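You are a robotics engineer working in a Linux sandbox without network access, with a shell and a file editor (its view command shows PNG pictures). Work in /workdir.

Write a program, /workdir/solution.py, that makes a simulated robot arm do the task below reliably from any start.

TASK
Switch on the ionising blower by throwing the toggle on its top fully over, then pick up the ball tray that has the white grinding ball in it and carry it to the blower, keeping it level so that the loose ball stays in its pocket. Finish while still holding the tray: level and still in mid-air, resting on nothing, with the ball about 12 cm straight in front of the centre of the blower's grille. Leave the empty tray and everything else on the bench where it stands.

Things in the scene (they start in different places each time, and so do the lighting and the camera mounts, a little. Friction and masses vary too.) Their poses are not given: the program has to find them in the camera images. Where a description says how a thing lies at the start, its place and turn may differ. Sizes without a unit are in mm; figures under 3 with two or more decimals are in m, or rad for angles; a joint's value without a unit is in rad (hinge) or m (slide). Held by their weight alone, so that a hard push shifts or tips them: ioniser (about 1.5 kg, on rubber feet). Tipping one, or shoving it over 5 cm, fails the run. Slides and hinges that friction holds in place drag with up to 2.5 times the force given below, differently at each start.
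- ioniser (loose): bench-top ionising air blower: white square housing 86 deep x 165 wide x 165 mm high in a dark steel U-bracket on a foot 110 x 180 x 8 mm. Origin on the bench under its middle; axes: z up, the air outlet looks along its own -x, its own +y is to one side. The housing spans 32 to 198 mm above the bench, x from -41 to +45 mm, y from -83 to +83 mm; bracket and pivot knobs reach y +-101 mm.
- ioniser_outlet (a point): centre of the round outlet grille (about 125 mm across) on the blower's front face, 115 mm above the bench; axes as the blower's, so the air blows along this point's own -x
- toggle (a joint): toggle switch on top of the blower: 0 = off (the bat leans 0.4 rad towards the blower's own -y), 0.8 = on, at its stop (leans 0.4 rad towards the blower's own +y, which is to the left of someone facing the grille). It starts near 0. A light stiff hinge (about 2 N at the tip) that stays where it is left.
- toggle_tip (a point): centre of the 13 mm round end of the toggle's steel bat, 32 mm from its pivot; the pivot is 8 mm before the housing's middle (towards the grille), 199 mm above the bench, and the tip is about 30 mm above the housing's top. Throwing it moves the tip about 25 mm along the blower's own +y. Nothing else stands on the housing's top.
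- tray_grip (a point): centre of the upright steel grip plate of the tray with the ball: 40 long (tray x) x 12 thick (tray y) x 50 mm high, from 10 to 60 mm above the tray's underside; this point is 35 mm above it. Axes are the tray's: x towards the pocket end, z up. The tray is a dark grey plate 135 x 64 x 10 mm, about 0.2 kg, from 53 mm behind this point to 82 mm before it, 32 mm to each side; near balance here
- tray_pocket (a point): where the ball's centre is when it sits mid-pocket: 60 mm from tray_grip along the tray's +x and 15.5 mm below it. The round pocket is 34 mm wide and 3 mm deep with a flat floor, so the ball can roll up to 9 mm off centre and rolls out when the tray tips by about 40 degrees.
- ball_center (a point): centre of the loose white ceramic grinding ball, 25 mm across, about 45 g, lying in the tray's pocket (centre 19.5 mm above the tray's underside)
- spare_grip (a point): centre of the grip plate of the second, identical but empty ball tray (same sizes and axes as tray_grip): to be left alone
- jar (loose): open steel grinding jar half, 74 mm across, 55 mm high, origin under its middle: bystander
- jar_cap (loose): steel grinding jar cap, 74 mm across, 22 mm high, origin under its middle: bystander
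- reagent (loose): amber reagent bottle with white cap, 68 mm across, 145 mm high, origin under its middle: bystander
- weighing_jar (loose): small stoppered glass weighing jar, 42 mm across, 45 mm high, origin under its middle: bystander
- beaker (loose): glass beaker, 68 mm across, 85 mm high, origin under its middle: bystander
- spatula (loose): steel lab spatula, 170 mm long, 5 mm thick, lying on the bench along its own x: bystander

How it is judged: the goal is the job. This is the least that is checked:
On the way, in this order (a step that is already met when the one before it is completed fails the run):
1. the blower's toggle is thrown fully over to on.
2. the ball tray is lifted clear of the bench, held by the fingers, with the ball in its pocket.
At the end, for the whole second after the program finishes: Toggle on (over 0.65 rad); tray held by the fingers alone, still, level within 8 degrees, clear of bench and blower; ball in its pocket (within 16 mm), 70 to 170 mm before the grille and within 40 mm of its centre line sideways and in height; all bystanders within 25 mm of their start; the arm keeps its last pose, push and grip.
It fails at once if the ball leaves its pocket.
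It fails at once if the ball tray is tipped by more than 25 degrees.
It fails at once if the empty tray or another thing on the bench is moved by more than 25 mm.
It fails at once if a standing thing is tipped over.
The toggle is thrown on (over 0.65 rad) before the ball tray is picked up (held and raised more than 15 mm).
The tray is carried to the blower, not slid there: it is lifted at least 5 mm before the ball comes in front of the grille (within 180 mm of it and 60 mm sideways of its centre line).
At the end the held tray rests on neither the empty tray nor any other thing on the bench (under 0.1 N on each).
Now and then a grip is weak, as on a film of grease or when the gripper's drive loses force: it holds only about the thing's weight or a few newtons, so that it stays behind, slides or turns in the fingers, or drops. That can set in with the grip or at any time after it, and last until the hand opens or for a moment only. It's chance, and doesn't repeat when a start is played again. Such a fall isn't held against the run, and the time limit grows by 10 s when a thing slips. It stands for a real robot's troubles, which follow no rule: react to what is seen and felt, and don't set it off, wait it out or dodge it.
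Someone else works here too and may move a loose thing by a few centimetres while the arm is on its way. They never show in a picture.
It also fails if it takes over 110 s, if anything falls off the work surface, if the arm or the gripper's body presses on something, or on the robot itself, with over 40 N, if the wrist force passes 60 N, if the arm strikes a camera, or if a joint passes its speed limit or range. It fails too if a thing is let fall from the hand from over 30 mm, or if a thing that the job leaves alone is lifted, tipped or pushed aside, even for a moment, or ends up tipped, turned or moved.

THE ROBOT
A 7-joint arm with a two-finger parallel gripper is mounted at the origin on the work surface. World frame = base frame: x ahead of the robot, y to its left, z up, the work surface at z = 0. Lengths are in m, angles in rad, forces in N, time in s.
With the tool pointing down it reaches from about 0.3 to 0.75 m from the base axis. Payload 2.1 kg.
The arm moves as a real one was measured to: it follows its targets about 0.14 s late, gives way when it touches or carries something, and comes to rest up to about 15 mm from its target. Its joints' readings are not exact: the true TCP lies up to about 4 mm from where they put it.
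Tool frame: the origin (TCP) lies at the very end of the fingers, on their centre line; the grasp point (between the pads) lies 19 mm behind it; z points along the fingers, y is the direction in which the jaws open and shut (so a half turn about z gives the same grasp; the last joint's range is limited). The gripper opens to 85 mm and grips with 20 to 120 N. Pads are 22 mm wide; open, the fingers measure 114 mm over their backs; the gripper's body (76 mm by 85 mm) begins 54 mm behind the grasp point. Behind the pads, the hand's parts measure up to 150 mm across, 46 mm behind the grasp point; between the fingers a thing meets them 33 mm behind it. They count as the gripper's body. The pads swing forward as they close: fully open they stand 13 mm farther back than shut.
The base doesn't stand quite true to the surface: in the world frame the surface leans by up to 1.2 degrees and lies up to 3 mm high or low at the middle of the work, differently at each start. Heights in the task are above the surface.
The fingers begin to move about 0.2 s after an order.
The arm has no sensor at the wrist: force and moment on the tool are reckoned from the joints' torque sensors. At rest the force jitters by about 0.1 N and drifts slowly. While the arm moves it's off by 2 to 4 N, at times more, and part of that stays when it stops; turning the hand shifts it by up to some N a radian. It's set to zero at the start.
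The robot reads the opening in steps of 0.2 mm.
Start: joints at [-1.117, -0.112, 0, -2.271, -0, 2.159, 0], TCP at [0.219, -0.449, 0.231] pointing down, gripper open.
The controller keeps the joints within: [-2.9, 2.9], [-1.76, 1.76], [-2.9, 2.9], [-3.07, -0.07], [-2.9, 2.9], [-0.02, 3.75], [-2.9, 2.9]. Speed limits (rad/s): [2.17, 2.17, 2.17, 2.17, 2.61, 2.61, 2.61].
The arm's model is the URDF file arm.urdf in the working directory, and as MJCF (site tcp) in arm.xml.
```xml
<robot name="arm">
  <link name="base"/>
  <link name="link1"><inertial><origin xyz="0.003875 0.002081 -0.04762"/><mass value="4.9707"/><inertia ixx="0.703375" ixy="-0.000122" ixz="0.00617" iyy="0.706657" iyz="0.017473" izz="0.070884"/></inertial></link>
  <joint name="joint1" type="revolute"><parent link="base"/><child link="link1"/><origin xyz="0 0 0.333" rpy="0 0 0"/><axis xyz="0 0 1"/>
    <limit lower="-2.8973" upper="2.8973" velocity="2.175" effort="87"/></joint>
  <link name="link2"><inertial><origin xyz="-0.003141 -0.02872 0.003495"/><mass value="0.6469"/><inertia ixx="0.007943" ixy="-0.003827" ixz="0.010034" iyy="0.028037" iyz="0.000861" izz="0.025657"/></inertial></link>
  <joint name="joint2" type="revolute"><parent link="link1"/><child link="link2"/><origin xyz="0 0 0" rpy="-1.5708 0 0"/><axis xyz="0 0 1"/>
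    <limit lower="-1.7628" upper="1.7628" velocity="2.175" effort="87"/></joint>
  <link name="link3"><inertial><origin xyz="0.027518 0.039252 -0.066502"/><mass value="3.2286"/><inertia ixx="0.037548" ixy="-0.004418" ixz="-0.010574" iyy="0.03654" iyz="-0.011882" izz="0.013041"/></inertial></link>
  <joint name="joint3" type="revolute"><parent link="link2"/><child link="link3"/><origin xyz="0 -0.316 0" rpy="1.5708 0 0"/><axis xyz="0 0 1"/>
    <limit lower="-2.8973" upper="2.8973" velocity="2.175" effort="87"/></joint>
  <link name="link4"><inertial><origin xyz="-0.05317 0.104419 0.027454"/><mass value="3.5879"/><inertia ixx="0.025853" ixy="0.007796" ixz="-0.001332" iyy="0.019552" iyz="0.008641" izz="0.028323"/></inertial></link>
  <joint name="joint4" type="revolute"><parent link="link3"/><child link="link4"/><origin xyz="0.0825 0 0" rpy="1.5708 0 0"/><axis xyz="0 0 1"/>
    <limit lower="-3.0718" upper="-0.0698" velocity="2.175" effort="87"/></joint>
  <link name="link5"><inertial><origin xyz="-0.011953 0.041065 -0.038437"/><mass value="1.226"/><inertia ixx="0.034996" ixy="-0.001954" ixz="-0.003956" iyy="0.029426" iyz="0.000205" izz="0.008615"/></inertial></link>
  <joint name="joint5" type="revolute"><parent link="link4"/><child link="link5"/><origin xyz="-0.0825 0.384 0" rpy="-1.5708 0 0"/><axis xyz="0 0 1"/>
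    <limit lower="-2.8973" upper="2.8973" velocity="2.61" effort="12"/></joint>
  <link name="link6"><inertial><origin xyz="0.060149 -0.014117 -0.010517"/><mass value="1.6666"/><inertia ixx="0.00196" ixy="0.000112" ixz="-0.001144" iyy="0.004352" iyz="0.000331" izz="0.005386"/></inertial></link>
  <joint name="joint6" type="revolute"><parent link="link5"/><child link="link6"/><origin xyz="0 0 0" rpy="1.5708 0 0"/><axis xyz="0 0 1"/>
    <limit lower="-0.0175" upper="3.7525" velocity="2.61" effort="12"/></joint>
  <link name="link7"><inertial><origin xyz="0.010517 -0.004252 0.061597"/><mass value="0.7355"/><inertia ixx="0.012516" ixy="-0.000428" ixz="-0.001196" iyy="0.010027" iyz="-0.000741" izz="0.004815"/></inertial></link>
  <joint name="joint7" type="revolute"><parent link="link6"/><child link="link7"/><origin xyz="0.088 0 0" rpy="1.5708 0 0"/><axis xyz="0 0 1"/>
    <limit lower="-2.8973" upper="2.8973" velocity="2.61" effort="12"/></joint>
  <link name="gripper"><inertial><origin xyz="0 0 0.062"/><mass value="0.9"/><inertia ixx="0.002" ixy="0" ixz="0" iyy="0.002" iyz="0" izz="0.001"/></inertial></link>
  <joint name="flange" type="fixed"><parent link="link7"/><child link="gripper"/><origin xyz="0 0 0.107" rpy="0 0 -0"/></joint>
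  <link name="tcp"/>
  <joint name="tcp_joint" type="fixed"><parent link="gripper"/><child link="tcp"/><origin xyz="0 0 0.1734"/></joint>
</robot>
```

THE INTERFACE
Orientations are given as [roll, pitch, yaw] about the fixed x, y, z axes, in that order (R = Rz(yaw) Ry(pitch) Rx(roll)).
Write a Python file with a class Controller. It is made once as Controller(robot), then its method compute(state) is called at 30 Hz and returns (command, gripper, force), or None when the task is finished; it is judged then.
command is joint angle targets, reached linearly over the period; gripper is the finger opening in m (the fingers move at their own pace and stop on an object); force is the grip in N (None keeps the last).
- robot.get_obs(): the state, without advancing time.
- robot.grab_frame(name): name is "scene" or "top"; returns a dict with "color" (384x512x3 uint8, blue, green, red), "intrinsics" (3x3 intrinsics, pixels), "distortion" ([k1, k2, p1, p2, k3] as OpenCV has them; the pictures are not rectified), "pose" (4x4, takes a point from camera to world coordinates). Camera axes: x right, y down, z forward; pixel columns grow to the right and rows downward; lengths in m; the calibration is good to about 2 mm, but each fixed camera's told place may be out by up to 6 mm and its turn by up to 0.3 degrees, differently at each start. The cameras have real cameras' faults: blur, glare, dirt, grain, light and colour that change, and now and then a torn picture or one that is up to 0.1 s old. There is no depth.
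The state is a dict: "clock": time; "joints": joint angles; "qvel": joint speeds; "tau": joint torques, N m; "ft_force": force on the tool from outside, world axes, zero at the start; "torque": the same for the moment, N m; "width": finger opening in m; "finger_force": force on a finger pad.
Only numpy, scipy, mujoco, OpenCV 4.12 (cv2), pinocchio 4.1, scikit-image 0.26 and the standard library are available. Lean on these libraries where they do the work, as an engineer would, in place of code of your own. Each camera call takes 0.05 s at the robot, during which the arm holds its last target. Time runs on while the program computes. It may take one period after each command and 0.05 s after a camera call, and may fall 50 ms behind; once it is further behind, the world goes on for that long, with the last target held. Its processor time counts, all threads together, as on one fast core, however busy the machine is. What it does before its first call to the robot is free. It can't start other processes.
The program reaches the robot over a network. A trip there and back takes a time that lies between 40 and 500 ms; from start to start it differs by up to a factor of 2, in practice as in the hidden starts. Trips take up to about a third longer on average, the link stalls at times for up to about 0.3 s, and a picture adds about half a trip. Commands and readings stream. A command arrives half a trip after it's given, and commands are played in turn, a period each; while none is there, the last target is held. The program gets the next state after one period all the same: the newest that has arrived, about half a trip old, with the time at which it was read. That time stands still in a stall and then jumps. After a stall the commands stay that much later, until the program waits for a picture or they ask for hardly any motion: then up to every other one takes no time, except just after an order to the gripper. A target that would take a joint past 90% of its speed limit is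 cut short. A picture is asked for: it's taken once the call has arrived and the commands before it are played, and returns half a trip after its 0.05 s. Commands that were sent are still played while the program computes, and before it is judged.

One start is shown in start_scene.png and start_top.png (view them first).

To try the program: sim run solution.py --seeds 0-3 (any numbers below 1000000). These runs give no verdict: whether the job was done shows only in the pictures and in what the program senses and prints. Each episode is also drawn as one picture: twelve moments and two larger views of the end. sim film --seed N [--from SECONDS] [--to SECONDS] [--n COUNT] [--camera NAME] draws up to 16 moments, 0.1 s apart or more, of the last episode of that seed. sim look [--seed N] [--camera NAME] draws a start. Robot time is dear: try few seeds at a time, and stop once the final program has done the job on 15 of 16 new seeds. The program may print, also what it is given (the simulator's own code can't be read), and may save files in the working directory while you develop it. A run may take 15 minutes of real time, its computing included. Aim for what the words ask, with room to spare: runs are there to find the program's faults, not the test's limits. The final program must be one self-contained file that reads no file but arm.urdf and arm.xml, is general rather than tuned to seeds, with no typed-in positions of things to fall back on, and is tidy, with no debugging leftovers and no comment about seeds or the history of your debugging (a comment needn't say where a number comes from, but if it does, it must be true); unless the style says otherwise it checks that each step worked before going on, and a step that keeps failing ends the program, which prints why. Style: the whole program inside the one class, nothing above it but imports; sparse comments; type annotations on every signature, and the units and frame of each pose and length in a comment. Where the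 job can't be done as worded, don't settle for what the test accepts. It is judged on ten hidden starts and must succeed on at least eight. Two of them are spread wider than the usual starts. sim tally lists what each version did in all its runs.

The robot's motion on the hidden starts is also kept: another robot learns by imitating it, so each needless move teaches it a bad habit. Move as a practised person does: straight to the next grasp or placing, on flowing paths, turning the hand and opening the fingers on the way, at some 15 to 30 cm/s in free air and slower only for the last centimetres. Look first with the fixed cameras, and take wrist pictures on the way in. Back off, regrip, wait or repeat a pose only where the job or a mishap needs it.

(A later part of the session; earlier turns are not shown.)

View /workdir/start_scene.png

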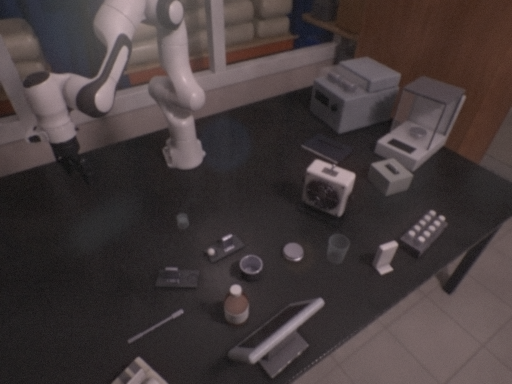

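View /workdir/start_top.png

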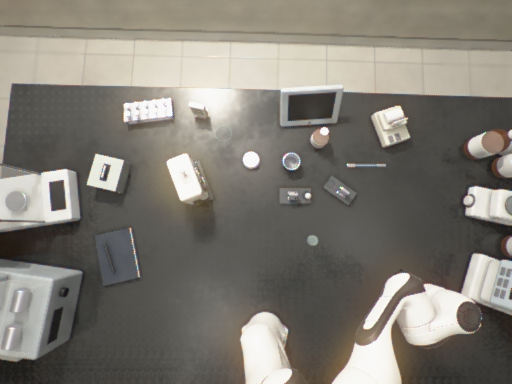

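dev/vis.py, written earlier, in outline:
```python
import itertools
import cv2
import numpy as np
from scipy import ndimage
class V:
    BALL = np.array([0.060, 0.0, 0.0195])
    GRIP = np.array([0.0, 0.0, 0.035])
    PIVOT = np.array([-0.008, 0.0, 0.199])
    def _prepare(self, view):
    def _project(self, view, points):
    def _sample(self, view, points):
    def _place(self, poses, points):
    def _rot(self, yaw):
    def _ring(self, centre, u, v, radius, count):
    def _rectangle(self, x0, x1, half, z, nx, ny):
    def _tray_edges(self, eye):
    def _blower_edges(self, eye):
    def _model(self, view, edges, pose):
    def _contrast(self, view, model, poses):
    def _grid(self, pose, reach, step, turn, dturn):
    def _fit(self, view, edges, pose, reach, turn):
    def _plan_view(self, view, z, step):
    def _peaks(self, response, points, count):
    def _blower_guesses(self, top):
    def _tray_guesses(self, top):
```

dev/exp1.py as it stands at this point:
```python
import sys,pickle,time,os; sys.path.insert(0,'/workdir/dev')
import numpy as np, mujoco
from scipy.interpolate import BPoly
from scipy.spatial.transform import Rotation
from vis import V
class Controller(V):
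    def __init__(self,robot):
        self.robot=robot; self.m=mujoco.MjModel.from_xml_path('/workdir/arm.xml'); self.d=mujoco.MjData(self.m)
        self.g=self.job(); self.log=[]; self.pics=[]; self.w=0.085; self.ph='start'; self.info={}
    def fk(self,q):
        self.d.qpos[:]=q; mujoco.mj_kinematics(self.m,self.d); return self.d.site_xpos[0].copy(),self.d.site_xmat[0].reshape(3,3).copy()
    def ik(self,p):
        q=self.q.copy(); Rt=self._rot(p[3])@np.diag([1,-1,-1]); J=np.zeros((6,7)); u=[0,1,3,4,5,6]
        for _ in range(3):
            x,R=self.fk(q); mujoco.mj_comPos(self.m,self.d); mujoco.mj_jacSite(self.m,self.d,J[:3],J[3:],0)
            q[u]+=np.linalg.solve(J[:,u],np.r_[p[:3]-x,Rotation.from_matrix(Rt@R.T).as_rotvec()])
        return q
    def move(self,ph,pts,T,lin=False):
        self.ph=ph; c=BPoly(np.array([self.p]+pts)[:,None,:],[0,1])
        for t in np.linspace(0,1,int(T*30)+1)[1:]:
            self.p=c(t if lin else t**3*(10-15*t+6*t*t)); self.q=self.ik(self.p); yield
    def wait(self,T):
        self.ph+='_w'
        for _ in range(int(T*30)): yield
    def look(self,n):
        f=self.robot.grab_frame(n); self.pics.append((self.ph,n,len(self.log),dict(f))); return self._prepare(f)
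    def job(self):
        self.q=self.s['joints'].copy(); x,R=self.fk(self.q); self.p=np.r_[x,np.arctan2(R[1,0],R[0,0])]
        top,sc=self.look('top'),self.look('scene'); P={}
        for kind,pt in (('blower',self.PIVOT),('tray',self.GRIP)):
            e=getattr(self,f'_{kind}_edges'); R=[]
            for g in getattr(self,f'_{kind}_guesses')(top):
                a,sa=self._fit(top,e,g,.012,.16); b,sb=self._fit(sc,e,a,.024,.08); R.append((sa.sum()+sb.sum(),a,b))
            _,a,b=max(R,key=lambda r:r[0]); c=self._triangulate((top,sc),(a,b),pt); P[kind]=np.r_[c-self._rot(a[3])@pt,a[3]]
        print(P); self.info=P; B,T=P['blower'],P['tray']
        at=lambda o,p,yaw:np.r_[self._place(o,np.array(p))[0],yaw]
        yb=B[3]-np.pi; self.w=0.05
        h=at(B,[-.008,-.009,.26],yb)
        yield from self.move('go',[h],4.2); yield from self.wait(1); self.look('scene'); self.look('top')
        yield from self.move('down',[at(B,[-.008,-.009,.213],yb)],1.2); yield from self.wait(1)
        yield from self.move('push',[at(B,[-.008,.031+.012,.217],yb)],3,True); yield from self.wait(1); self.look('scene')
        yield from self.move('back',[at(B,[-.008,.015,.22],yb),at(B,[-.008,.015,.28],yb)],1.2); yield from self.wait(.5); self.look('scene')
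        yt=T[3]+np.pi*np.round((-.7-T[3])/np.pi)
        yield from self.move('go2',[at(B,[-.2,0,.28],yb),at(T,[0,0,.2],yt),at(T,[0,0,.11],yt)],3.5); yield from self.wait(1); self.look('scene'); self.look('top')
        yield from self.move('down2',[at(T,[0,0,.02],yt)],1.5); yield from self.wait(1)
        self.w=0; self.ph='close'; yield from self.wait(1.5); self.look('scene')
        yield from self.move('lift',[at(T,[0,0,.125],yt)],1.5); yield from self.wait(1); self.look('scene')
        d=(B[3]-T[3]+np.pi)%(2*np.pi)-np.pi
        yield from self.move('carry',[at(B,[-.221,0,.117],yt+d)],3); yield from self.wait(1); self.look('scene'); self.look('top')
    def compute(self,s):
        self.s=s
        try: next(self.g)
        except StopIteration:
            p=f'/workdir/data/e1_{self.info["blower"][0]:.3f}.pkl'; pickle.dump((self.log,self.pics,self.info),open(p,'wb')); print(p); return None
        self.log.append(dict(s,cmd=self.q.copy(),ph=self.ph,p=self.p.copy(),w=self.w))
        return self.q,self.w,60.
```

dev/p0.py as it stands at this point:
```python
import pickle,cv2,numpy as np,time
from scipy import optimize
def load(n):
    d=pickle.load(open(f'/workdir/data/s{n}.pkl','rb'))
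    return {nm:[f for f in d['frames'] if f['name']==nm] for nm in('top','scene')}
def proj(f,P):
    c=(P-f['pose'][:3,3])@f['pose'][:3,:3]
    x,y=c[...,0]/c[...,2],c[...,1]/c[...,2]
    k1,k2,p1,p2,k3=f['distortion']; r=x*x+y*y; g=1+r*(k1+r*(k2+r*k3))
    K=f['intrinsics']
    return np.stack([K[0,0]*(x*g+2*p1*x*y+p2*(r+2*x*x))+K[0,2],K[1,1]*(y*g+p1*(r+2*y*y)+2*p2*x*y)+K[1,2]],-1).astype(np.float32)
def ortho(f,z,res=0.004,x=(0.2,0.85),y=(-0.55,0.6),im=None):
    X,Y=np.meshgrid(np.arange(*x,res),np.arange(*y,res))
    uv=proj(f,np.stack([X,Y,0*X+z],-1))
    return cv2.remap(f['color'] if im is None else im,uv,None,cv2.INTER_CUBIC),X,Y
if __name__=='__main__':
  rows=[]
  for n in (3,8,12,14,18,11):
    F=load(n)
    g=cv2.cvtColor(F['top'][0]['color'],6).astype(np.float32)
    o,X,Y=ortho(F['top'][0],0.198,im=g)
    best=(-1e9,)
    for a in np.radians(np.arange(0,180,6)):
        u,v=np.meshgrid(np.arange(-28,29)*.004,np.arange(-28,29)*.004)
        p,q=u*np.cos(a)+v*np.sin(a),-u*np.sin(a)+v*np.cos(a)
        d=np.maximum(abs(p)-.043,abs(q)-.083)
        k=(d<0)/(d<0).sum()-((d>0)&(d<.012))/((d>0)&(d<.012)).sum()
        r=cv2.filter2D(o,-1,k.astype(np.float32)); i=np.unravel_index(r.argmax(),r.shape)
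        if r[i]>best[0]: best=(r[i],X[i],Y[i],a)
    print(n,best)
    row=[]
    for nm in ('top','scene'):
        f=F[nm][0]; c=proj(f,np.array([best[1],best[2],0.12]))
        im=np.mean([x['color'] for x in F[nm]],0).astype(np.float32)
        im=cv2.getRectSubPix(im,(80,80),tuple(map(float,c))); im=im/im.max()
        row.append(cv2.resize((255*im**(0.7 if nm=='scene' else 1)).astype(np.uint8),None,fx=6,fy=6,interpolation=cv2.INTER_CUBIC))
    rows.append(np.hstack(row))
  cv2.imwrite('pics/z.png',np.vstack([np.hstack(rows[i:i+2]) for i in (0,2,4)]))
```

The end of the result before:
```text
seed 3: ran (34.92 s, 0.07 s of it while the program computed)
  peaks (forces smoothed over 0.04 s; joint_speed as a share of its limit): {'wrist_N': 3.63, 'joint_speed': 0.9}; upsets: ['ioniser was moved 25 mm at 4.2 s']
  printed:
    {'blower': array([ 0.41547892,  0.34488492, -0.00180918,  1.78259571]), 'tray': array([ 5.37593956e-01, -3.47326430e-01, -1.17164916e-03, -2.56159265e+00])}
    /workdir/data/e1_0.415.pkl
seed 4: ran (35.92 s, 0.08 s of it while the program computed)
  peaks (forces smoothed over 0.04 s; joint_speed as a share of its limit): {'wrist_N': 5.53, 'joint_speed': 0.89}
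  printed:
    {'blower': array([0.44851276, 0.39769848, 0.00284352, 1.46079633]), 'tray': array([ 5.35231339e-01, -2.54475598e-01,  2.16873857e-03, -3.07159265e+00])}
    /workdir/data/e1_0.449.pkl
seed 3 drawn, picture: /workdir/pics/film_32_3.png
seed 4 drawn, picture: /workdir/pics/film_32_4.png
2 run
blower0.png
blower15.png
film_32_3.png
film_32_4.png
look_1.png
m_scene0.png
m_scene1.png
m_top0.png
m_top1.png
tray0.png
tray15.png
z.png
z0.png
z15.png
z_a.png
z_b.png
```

```bash
cd /workdir; python -c "import matplotlib" ; cat > dev/plot.py <<'E'
import numpy as np,cv2,mujoco
m=mujoco.MjModel.from_xml_path('/workdir/arm.xml'); d=mujoco.MjData(m)
def fk(q):
    d.qpos[:]=q; mujoco.mj_kinematics(m,d); return d.site_xpos[0].copy()
C=[(0,0,220),(0,150,0),(220,0,0),(0,160,200),(160,0,160),(160,160,0),(0,0,0)]
def plot(path,panels,ph,W=1800,H=230):
    out=[]
    for name,Y in panels:
        Y=np.array(Y,float); Y=Y.reshape(len(Y),-1); im=np.full((H,W,3),255,np.uint8); lo,hi=Y.min(),Y.max()+1e-9
        xs=60+np.arange(len(Y))*(W-70)/len(Y); f=lambda v:H-10-(v-lo)/(hi-lo)*(H-30)
        st=10**np.floor(np.log10((hi-lo)/3)); st*=1 if (hi-lo)/st<8 else 2 if (hi-lo)/st<16 else 5
        for v in np.arange(np.ceil(lo/st),hi/st)*st:
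            cv2.line(im,(60,int(f(v))),(W,int(f(v))),(220,220,220)); cv2.putText(im,'%.3g'%v,(2,int(f(v))+4),0,.4,(0,0,0))
        for i in range(1,len(Y)):
            if ph[i]!=ph[i-1]: cv2.line(im,(int(xs[i]),0),(int(xs[i]),H),(180,180,180)); cv2.putText(im,ph[i][:9],(int(xs[i]),H-2),0,.4,(0,0,0))
        for k in range(Y.shape[1]): cv2.polylines(im,[np.c_[xs,f(Y[:,k])].astype(np.int32)],False,C[k],1,cv2.LINE_AA)
        cv2.putText(im,name,(70,14),0,.5,(0,0,0)); out.append(im)
    cv2.imwrite(path,np.vstack(out))
E
cat > dev/a1.py <<'E'
import sys,pickle; sys.path.insert(0,'dev')
from plot import *
for k in ('0.415','0.449'):
    L,pics,info=pickle.load(open(f'data/e1_{k}.pkl','rb')); g=lambda n:np.array([l[n] for l in L])
    X=np.array([fk(q) for q in g('joints')]); P=g('p')[:,:3]
    plot(f'pics/e_{k}.png',[('err mm',np.clip((X-P)*1e3,-20,20)),('qerr',np.clip(g('joints')-g('cmd'),-.05,.05)),('ft',g('ft_force')),('tq',g('torque')),('ff',g('finger_force')),('w',np.c_[g('width'),g('w')]*1e3),('dclock',np.r_[0,np.clip(np.diff(g('clock')),0,.3)])],g('ph'))
E
python dev/a1.py
```

View /workdir/pics/e_0.449.png

View /workdir/pics/film_32_4.png

```text
Traceback (most recent call last):
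  File "<string>", line 1, in <module>
    import matplotlib
ModuleNotFoundError: No module named 'matplotlib'
```

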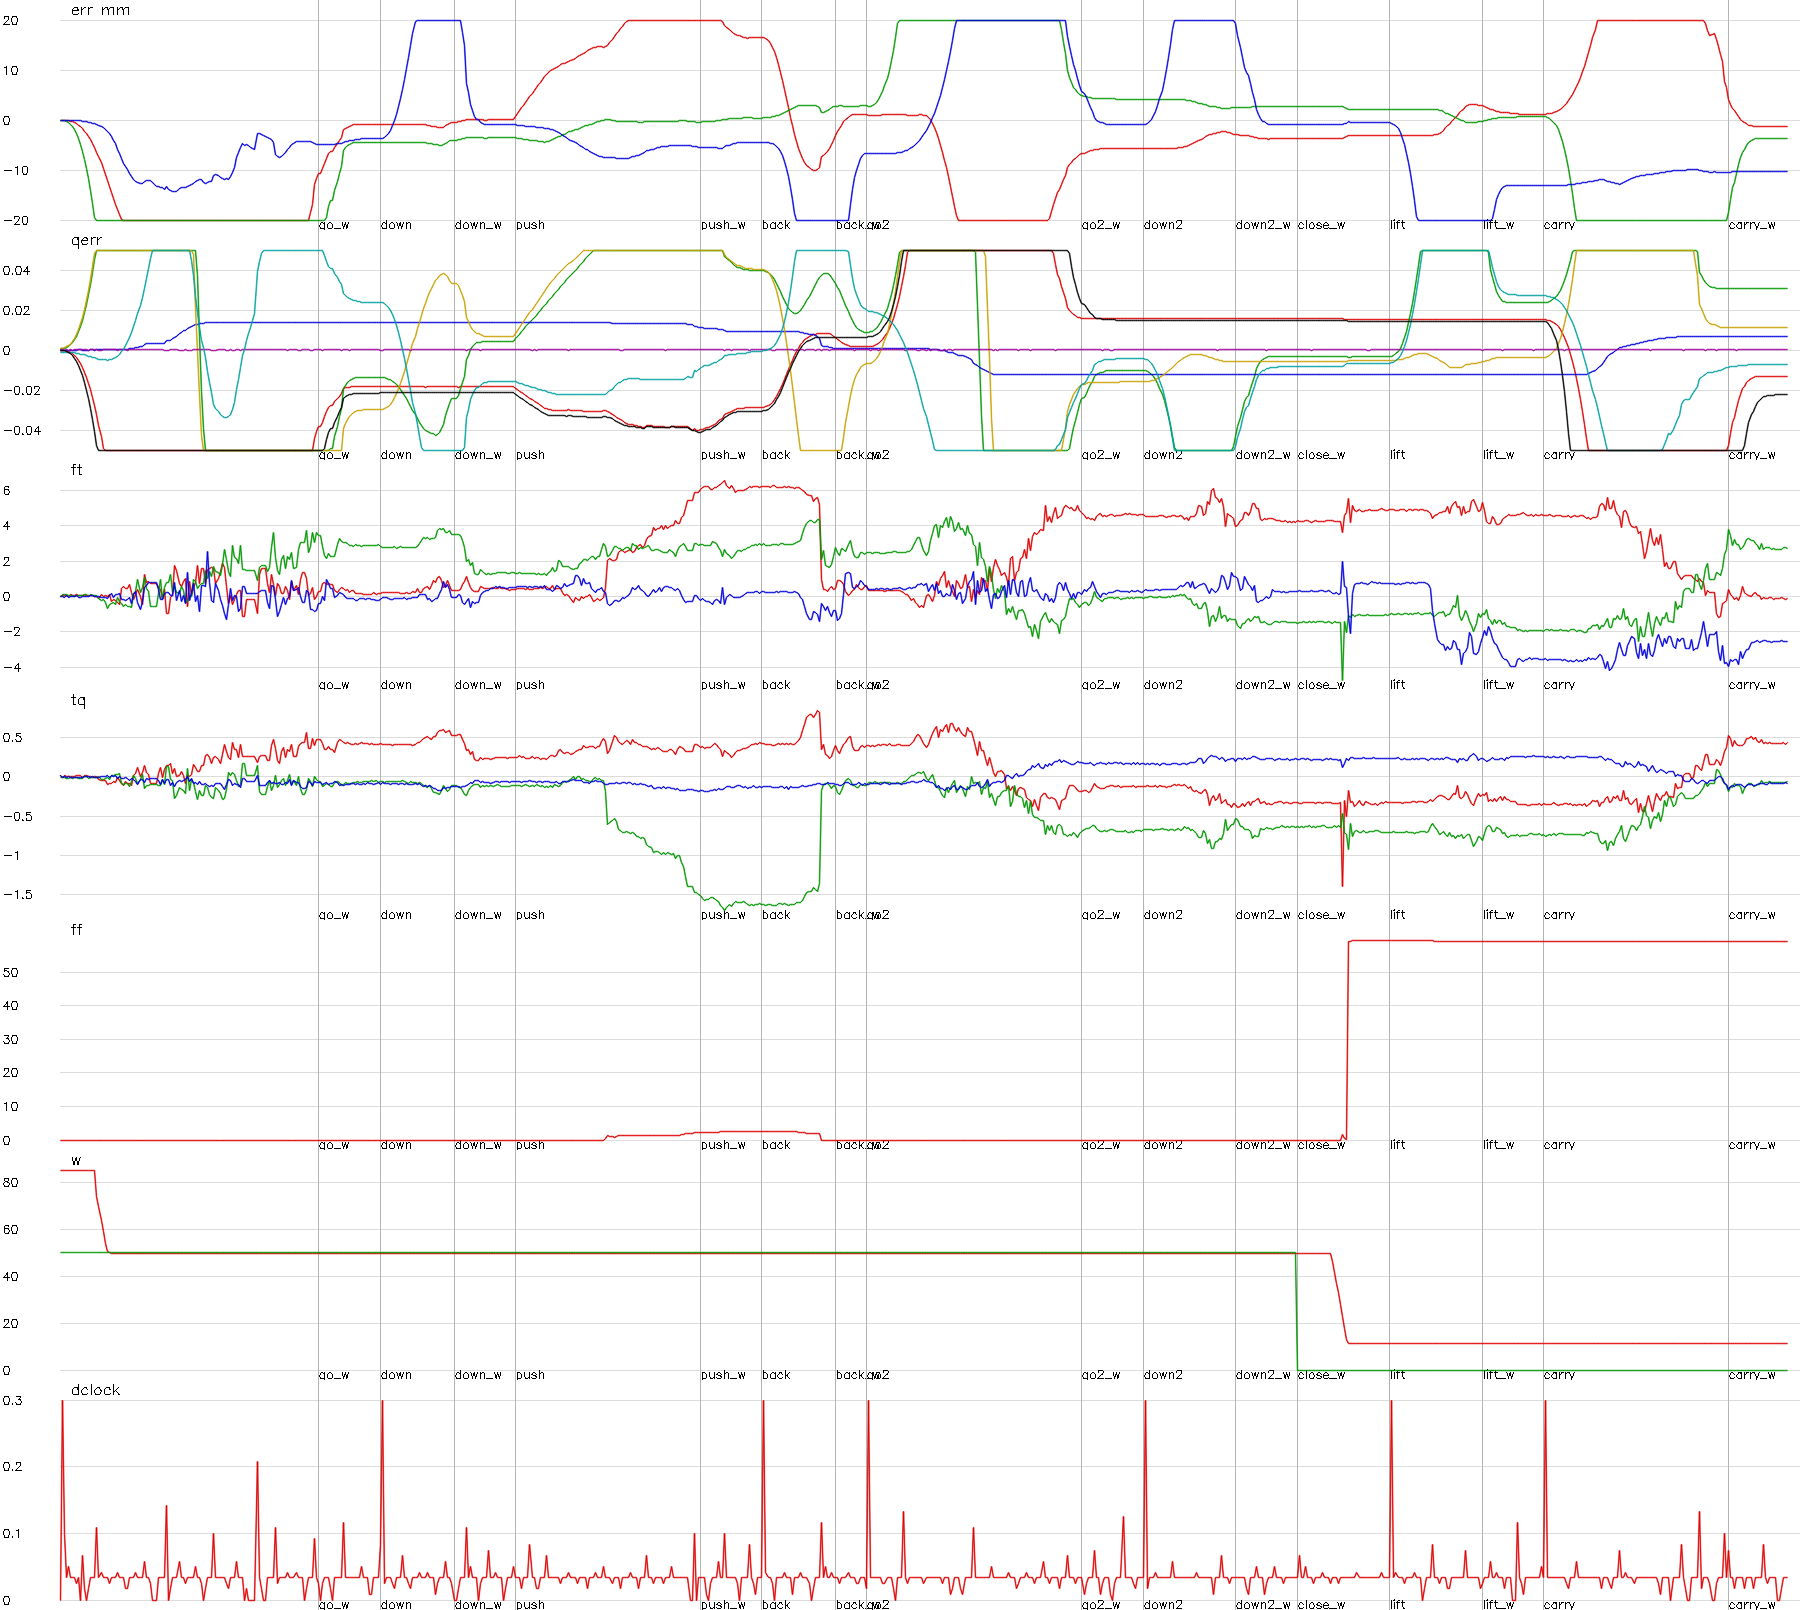

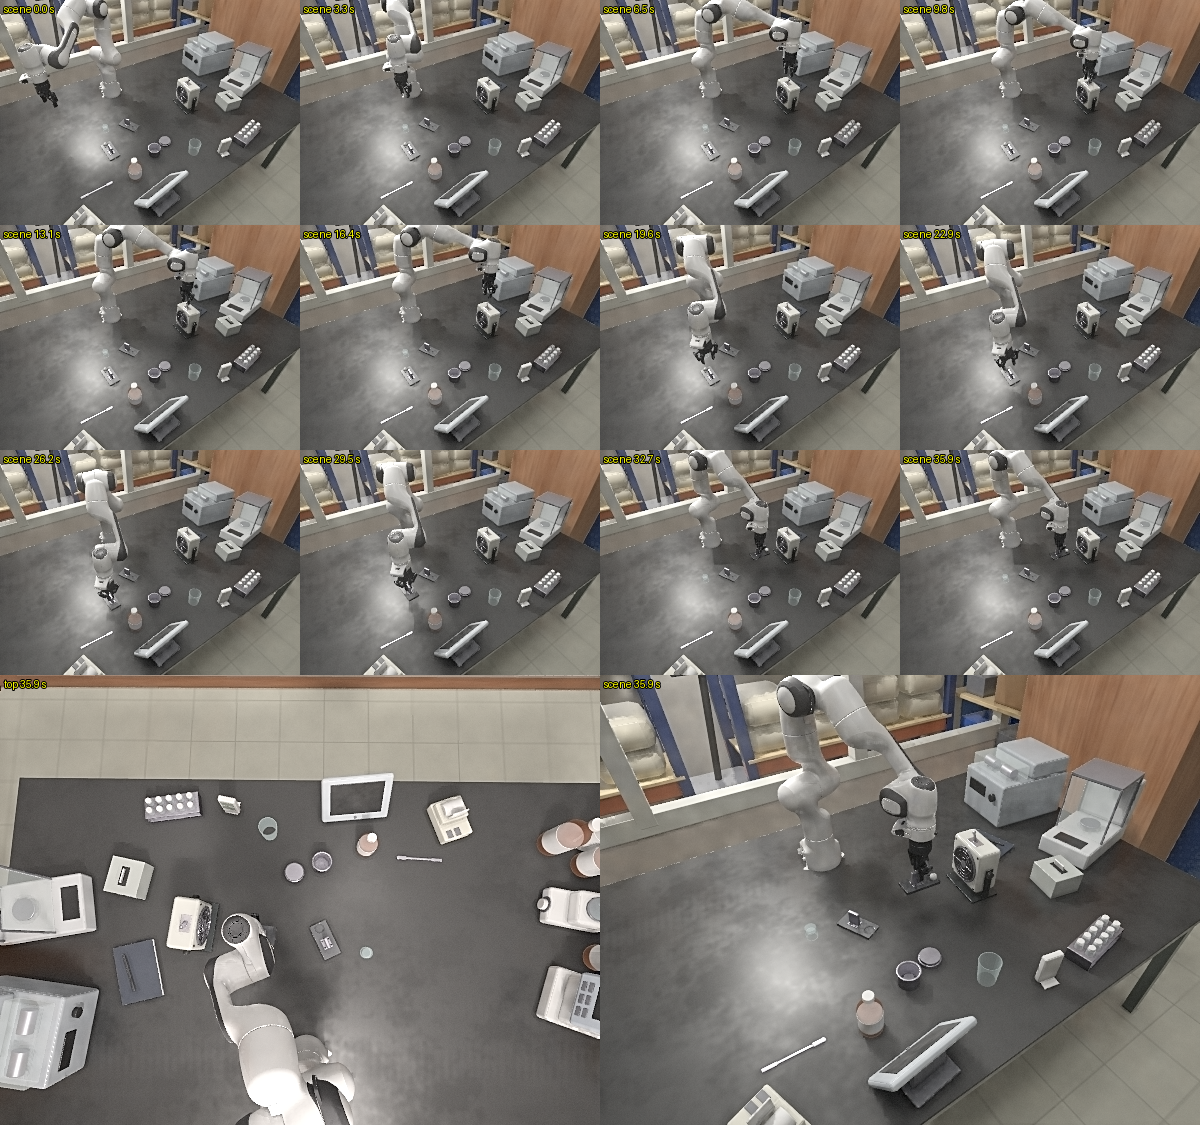

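```bash
cd /workdir; cat > dev/a2.py <<'E'
import sys,pickle; sys.path.insert(0,'dev')
from plot import *
from vis import V
np.set_printoptions(precision=2,suppress=True,linewidth=200)
v=V(); tiles=[]
for k in ('0.449','0.415'):
    L,pics,info=pickle.load(open(f'data/e1_{k}.pkl','rb')); B=info['blower']; R=v._rot(B[3])
    for i,l in enumerate(L):
        if l['ph'] in('push','push_w','back') and i%3==0 and k=='0.449':
            print(l['ph'],'%.2f'%l['clock'],(l['p'][:3]-B[:3])@R*1e3,(fk(l['joints'])-B[:3])@R*1e3,'ff %.2f'%l['finger_force'],l['ft_force']@R,l['width'])
    for ph,n,i,f in pics:
        f=v._prepare(f)
        c=v._project(f,B[:3]+[0,0,.19]) if len(tiles)%12<6 else v._project(f,fk(L[min(i,len(L)-1)]['joints'])-[0,0,.02])
        im=cv2.getRectSubPix(f['color'],(80,80),tuple(map(float,c))).astype(float); im=(255*(im/im.max())**.7).astype(np.uint8)
        im=cv2.resize(im,(320,320),interpolation=cv2.INTER_CUBIC); cv2.putText(im,ph,(3,15),0,.5,(0,255,255)); tiles.append(im)
cv2.imwrite('pics/z.png',np.vstack([np.hstack(tiles[i:i+6]) for i in range(0,24,6)]))
E
python dev/a2.py
```

View /workdir/pics/z.png

```text
push 9.47 [ -8.    -8.42 213.04] [-11.46  -9.5  212.07] ff 0.00 [ 1.37 -0.28  0.5 ] 0.049922
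push 9.55 [ -8.    -6.69 213.18] [-11.47  -9.5  212.06] ff 0.00 [ 1.36 -0.31  0.55] 0.049922
push 9.65 [ -8.    -4.96 213.31] [-11.48  -9.51 212.06] ff 0.00 [ 1.35 -0.3   0.54] 0.049922
push 9.80 [ -8.    -3.22 213.44] [-11.47  -9.5  212.06] ff 0.00 [ 1.35 -0.29  0.54] 0.049922
push 9.87 [ -8.    -1.49 213.58] [-11.47  -9.5  212.07] ff 0.00 [ 1.3  -0.35  0.59] 0.049922
push 10.00 [ -8.     0.24 213.71] [-11.3   -9.31 212.05] ff 0.00 [ 1.25 -0.43  0.42] 0.049922
push 10.10 [ -8.     1.98 213.84] [-10.83  -8.56 211.86] ff 0.00 [ 1.71 -0.42  0.27] 0.049922
push 10.20 [ -8.     3.71 213.98] [-10.16  -7.36 211.38] ff 0.00 [ 2.09 -0.24  0.59] 0.049922
push 10.29 [ -8.     5.44 214.11] [ -9.54  -6.19 210.84] ff 0.00 [1.68 0.13 0.71] 0.049922
push 10.40 [ -8.     7.18 214.24] [ -8.91  -4.93 210.19] ff 0.00 [1.56 0.28 0.68] 0.049922
push 10.49 [ -8.     8.91 214.38] [ -8.43  -3.9  209.62] ff 0.00 [1.55 0.32 1.22] 0.049922
push 10.59 [ -8.    10.64 214.51] [ -7.9   -2.72 208.97] ff 0.00 [2.07 0.32 1.01] 0.049922
push 10.68 [ -8.    12.38 214.64] [ -7.43  -1.71 208.42] ff 0.00 [2.18 0.11 0.8 ] 0.049922
push 10.78 [ -8.    14.11 214.78] [ -6.85  -0.32 207.79] ff 0.00 [2.05 0.48 0.21] 0.049922
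push 10.88 [ -8.    15.84 214.91] [ -6.5    1.12 207.51] ff 0.00 [2.63 0.44 0.52] 0.049922
push 11.00 [ -8.    17.58 215.04] [ -6.24   2.75 207.63] ff 1.20 [ 2.48 -1.81 -0.39] 0.049922
push 11.09 [ -8.    19.31 215.18] [ -6.36   2.71 207.59] ff 0.88 [ 3.02 -1.69 -0.23] 0.049922
push 11.18 [ -8.    21.04 215.31] [ -6.26   2.84 207.57] ff 1.25 [ 3.   -2.3  -0.21] 0.049922
push 11.28 [ -8.    22.78 215.44] [ -6.22   3.23 207.74] ff 1.32 [ 3.06 -2.25  0.02] 0.049922
push 11.38 [ -8.    24.51 215.58] [ -6.15   4.24 208.2 ] ff 1.40 [ 3.26 -2.18  0.49] 0.049922
push 11.47 [ -8.    26.24 215.71] [ -6.11   5.36 208.7 ] ff 1.43 [ 2.98 -2.57  0.64] 0.049922
push 11.57 [ -8.    27.98 215.84] [ -6.07   6.91 209.33] ff 1.45 [ 3.05 -2.55  0.24] 0.049922
push 11.70 [ -8.    29.71 215.98] [ -6.02   9.15 210.09] ff 1.46 [ 2.96 -3.17  0.21] 0.049922
push 11.79 [ -8.    31.44 216.11] [ -6.02  10.7  210.52] ff 1.46 [ 3.09 -3.55  0.34] 0.049922
push 11.88 [ -8.    33.18 216.24] [ -5.98  12.27 210.9 ] ff 1.46 [ 2.92 -3.49  0.5 ] 0.049922
push 11.98 [ -8.    34.91 216.38] [ -5.97  13.98 211.22] ff 1.45 [ 3.09 -3.63  0.54] 0.049922
push 12.10 [ -8.    36.64 216.51] [ -5.95  16.02 211.49] ff 1.44 [ 2.75 -4.02  0.36] 0.049922
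push 12.20 [ -8.    38.38 216.64] [ -5.9   17.81 211.64] ff 1.51 [ 3.34 -4.13  0.05] 0.049922
push 12.30 [ -8.    40.11 216.78] [ -5.88  19.07 211.65] ff 1.98 [ 3.17 -5.14 -0.29] 0.049922
push 12.40 [ -8.    41.84 216.91] [ -5.88  19.47 211.6 ] ff 2.12 [ 3.64 -5.51  0.08] 0.049922
push_w 12.47 [ -8.  43. 217.] [ -5.88  19.76 211.57] ff 2.22 [ 3.57 -5.72 -0.23] 0.049922
push_w 12.54 [ -8.  43. 217.] [ -5.85  20.32 211.54] ff 2.25 [ 3.57 -5.9  -0.3 ] 0.049922
push_w 12.60 [ -8.  43. 217.] [ -5.83  20.92 211.53] ff 2.25 [ 3.76 -5.68 -0.48] 0.049922
push_w 12.72 [ -8.  43. 217.] [ -5.81  22.53 211.39] ff 2.22 [ 3.46 -5.96 -0.23] 0.049922
push_w 12.89 [ -8.  43. 217.] [ -5.78  24.28 211.7 ] ff 2.42 [ 3.37 -6.27 -0.43] 0.049922
push_w 12.99 [ -8.  43. 217.] [ -5.73  25.45 212.1 ] ff 2.47 [ 2.85 -6.04  0.07] 0.049922
push_w 13.08 [ -8.  43. 217.] [ -5.78  26.29 212.41] ff 2.40 [ 3.22 -5.68 -0.06] 0.049922
push_w 13.15 [ -8.  43. 217.] [ -5.78  26.63 212.54] ff 2.41 [ 3.33 -5.69  0.04] 0.049922
push_w 13.30 [ -8.  43. 217.] [ -5.79  26.7  212.54] ff 2.44 [ 3.47 -5.89  0.25] 0.049922
push_w 13.37 [ -8.  43. 217.] [ -5.8   26.64 212.52] ff 2.42 [ 3.6  -5.86  0.29] 0.049922
back 13.47 [ -8.    42.99 217.  ] [ -5.8   26.6  212.51] ff 2.43 [ 3.58 -5.88  0.27] 0.049922
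back 14.12 [ -8.    42.36 217.08] [ -5.8  26.6 212.5] ff 2.43 [ 3.58 -5.85  0.21] 0.049922
back 14.18 [ -8.    40.07 217.49] [ -5.79  26.6  212.51] ff 2.43 [ 3.61 -5.91  0.22] 0.049922
back 14.28 [ -8.    35.95 218.85] [ -5.79  26.6  212.51] ff 2.43 [ 3.65 -5.84  0.26] 0.049922
back 14.38 [ -8.    30.64 222.15] [ -5.79  26.6  212.5 ] ff 2.43 [ 3.63 -5.83  0.26] 0.049922
back 14.46 [ -8.    25.19 228.35] [ -5.8  26.6 212.5] ff 2.43 [ 3.6  -5.83  0.25] 0.049922
back 14.56 [ -8.    20.62 237.68] [ -5.84  26.54 212.51] ff 2.37 [ 3.77 -5.79  0.15] 0.049922
back 14.67 [ -8.    17.49 249.27] [ -5.99  26.23 212.53] ff 2.10 [ 4.56 -5.47 -0.58] 0.049922
back 14.72 [ -8.    15.81 261.2 ] [ -6.13  25.95 212.56] ff 1.87 [ 4.94 -5.24 -1.29] 0.049922
back 14.81 [ -8.    15.16 271.16] [ -6.46  25.28 212.62] ff 1.93 [ 4.95 -5.11 -1.01] 0.049922
back 14.99 [ -8.    15.01 277.44] [ -7.28  22.23 215.96] ff 0.00 [ 2.61 -0.1  -0.54] 0.049922
back 15.11 [ -8.    15.   279.81] [ -6.49  20.93 223.62] ff 0.00 [ 1.66 -0.28 -0.88] 0.049922
```

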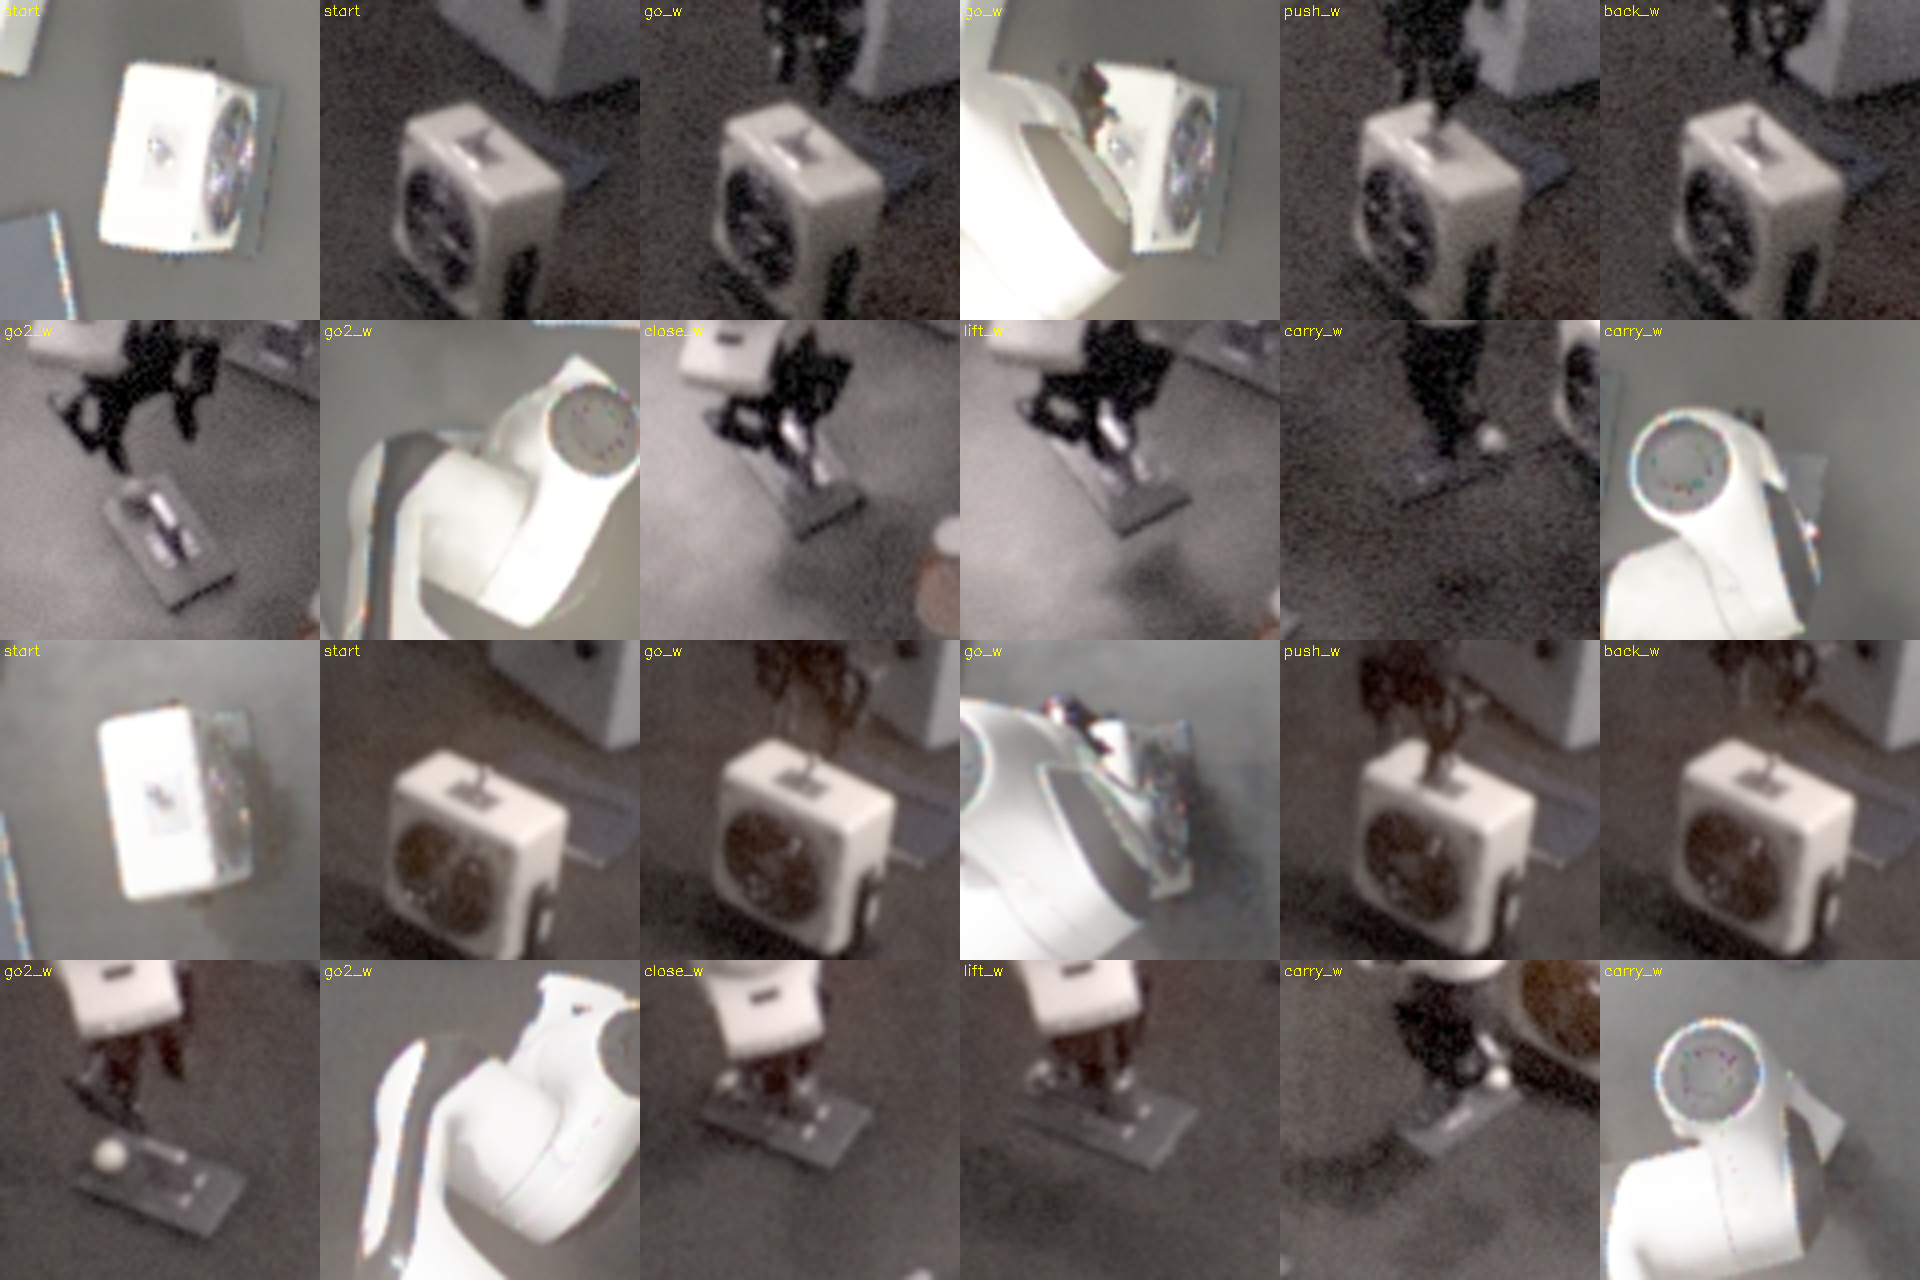

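```bash
cd /workdir; cat > dev/a3.py <<'E'
import sys,pickle; sys.path.insert(0,'dev')
from plot import *
np.set_printoptions(precision=2,suppress=True,linewidth=200)
def jac(q):
    fk(q); mujoco.mj_comPos(m,d); J=np.zeros((6,7)); mujoco.mj_jacSite(m,d,J[:3],J[3:],0); return J
def jacf(q):
    fk(q); mujoco.mj_comPos(m,d); J=np.zeros((6,7)); mujoco.mj_jacBody(m,d,J[:3],J[3:],m.nbody-1); return J
for k in ('0.449','0.415'):
    L,pics,info=pickle.load(open(f'data/e1_{k}.pkl','rb'))
    for i in range(1,len(L)):
        if L[i-1]['ph'].endswith('_w') and (L[i]['ph']!=L[i-1]['ph'] or i==len(L)-1):
            l=L[i-1]; e=l['cmd']-l['joints']; J=jacf(l['joints'])
            K=J.T@np.diag([400,400,400,15,15,15])@J+np.diag([40,30,50,25,35,25,10])
            Q=np.array([x['joints'] for x in L[:i]]); sg=[]
            for j in range(7):
                a=np.flatnonzero(abs(Q[:,j]-Q[-1,j])>.001); sg.append(int(np.sign(Q[-1,j]-Q[a[-1],j])) if len(a) else 0)
            print(l['ph'].ljust(8),'e',e*1e3,'Ke',K@e,sg)
E
python dev/a3.py
```

```text
go_w     e [ 18.48  13.77 -13.63  29.89  -0.01 -23.71  21.5 ] Ke [ 1.23 -0.17 -0.21  1.73  0.16 -0.37  0.46] [1, 1, 1, 1, 0, -1, 1]
down_w   e [ 18.49  -4.37 -13.63  -6.6   -0.    15.57  21.49] Ke [ 1.27 -0.56 -0.18  0.19  0.15  0.62  0.46] [1, 1, 1, -1, 0, 1, 1]
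push_w   e [ 28.85 -39.94  -9.19 -40.41  -0.02   0.58  30.58] Ke [ 3.65 -2.56  1.98 -1.35  0.26 -0.34  0.47] [1, -1, -1, -1, 0, 1, 1]
back_w   e [ -1.5   -8.88  -0.71   7.11  -0.02 -20.67  -6.49] Ke [-0.3  -1.86 -0.26  1.23 -0.06 -0.43 -0.13] [-1, -1, -1, 1, 0, -1, 1]
go2_w    e [-15.61  10.34  12.47  15.99  -0.01   4.35 -14.9 ] Ke [-0.92 -0.15  0.34  1.37 -0.09  0.51 -0.32] [-1, 1, -1, 1, 0, 1, -1]
down2_w  e [-15.6    3.39  12.47   5.76  -0.02   8.38 -14.88] Ke [-0.91 -0.4   0.36  0.82 -0.07  0.51 -0.31] [-1, 1, -1, 1, 0, 1, -1]
close_w  e [-15.07   3.31  12.38   5.26  -0.     6.64 -14.35] Ke [-0.83 -0.28  0.42  0.68 -0.07  0.41 -0.3 ] [-1, 1, -1, 1, 0, 1, -1]
lift_w   e [-15.06 -23.56  12.39   3.73  -0.01 -27.09 -14.35] Ke [-0.85 -3.81  0.38  2.21 -0.08 -0.24 -0.31] [-1, -1, -1, 1, 0, -1, -1]
carry_w  e [ 13.06 -30.63  -6.74 -11.36  -0.01   7.29  22.4 ] Ke [ 0.82 -3.21 -0.04  1.44  0.18  0.86  0.47] [1, -1, 1, -1, 0, 1, 1]
go_w     e [ 18.49  13.37 -12.79  27.96   0.   -23.13  21.93] Ke [ 1.15 -0.08 -0.23  1.71  0.19 -0.36  0.46] [1, 1, 1, 1, 0, -1, 1]
down_w   e [ 18.51  -3.24 -12.8   -5.8   -0.01  16.04  21.93] Ke [ 1.18 -0.42 -0.2   0.16  0.18  0.62  0.46] [1, 1, 1, -1, 0, 1, 1]
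push_w   e [ 18.92 -32.46 -12.79 -26.67  -0.02  16.04  22.14] Ke [ 1.14 -2.65 -0.25 -0.05  0.19  0.62  0.46] [1, -1, 1, -1, 0, 1, 1]
back_w   e [ -3.3  -14.18   0.08   4.66  -0.01 -21.13  -3.84] Ke [-0.48 -2.15 -0.35  1.29 -0.04 -0.41 -0.05] [-1, -1, -1, 1, 0, -1, 1]
go2_w    e [-15.25  10.96  11.95  18.03  -0.05   2.82 -15.28] Ke [-1.08 -0.17  0.18  1.39 -0.08  0.48 -0.32] [-1, 1, -1, 1, 0, 1, -1]
down2_w  e [-15.23   4.74  11.97  10.02  -0.07   5.42 -15.25] Ke [-1.07 -0.55  0.19  1.11 -0.06  0.49 -0.3 ] [-1, 1, -1, 1, 0, 1, -1]
close_w  e [-15.09   4.34  11.93   8.92  -0.06   3.69 -14.95] Ke [-1.06 -0.41  0.2   0.92 -0.05  0.38 -0.3 ] [-1, 1, -1, 1, 0, 1, -1]
lift_w   e [-15.07 -22.04  11.94   3.94  -0.05 -27.82 -14.97] Ke [-1.08 -4.04  0.16  2.28 -0.07 -0.28 -0.31] [-1, -1, -1, 1, 0, -1, -1]
carry_w  e [ 12.7  -35.23  -7.54 -17.65  -0.     8.57  21.53] Ke [ 0.74 -3.5  -0.14  1.11  0.18  0.83  0.46] [1, -1, 1, -1, 0, 1, 1]
```

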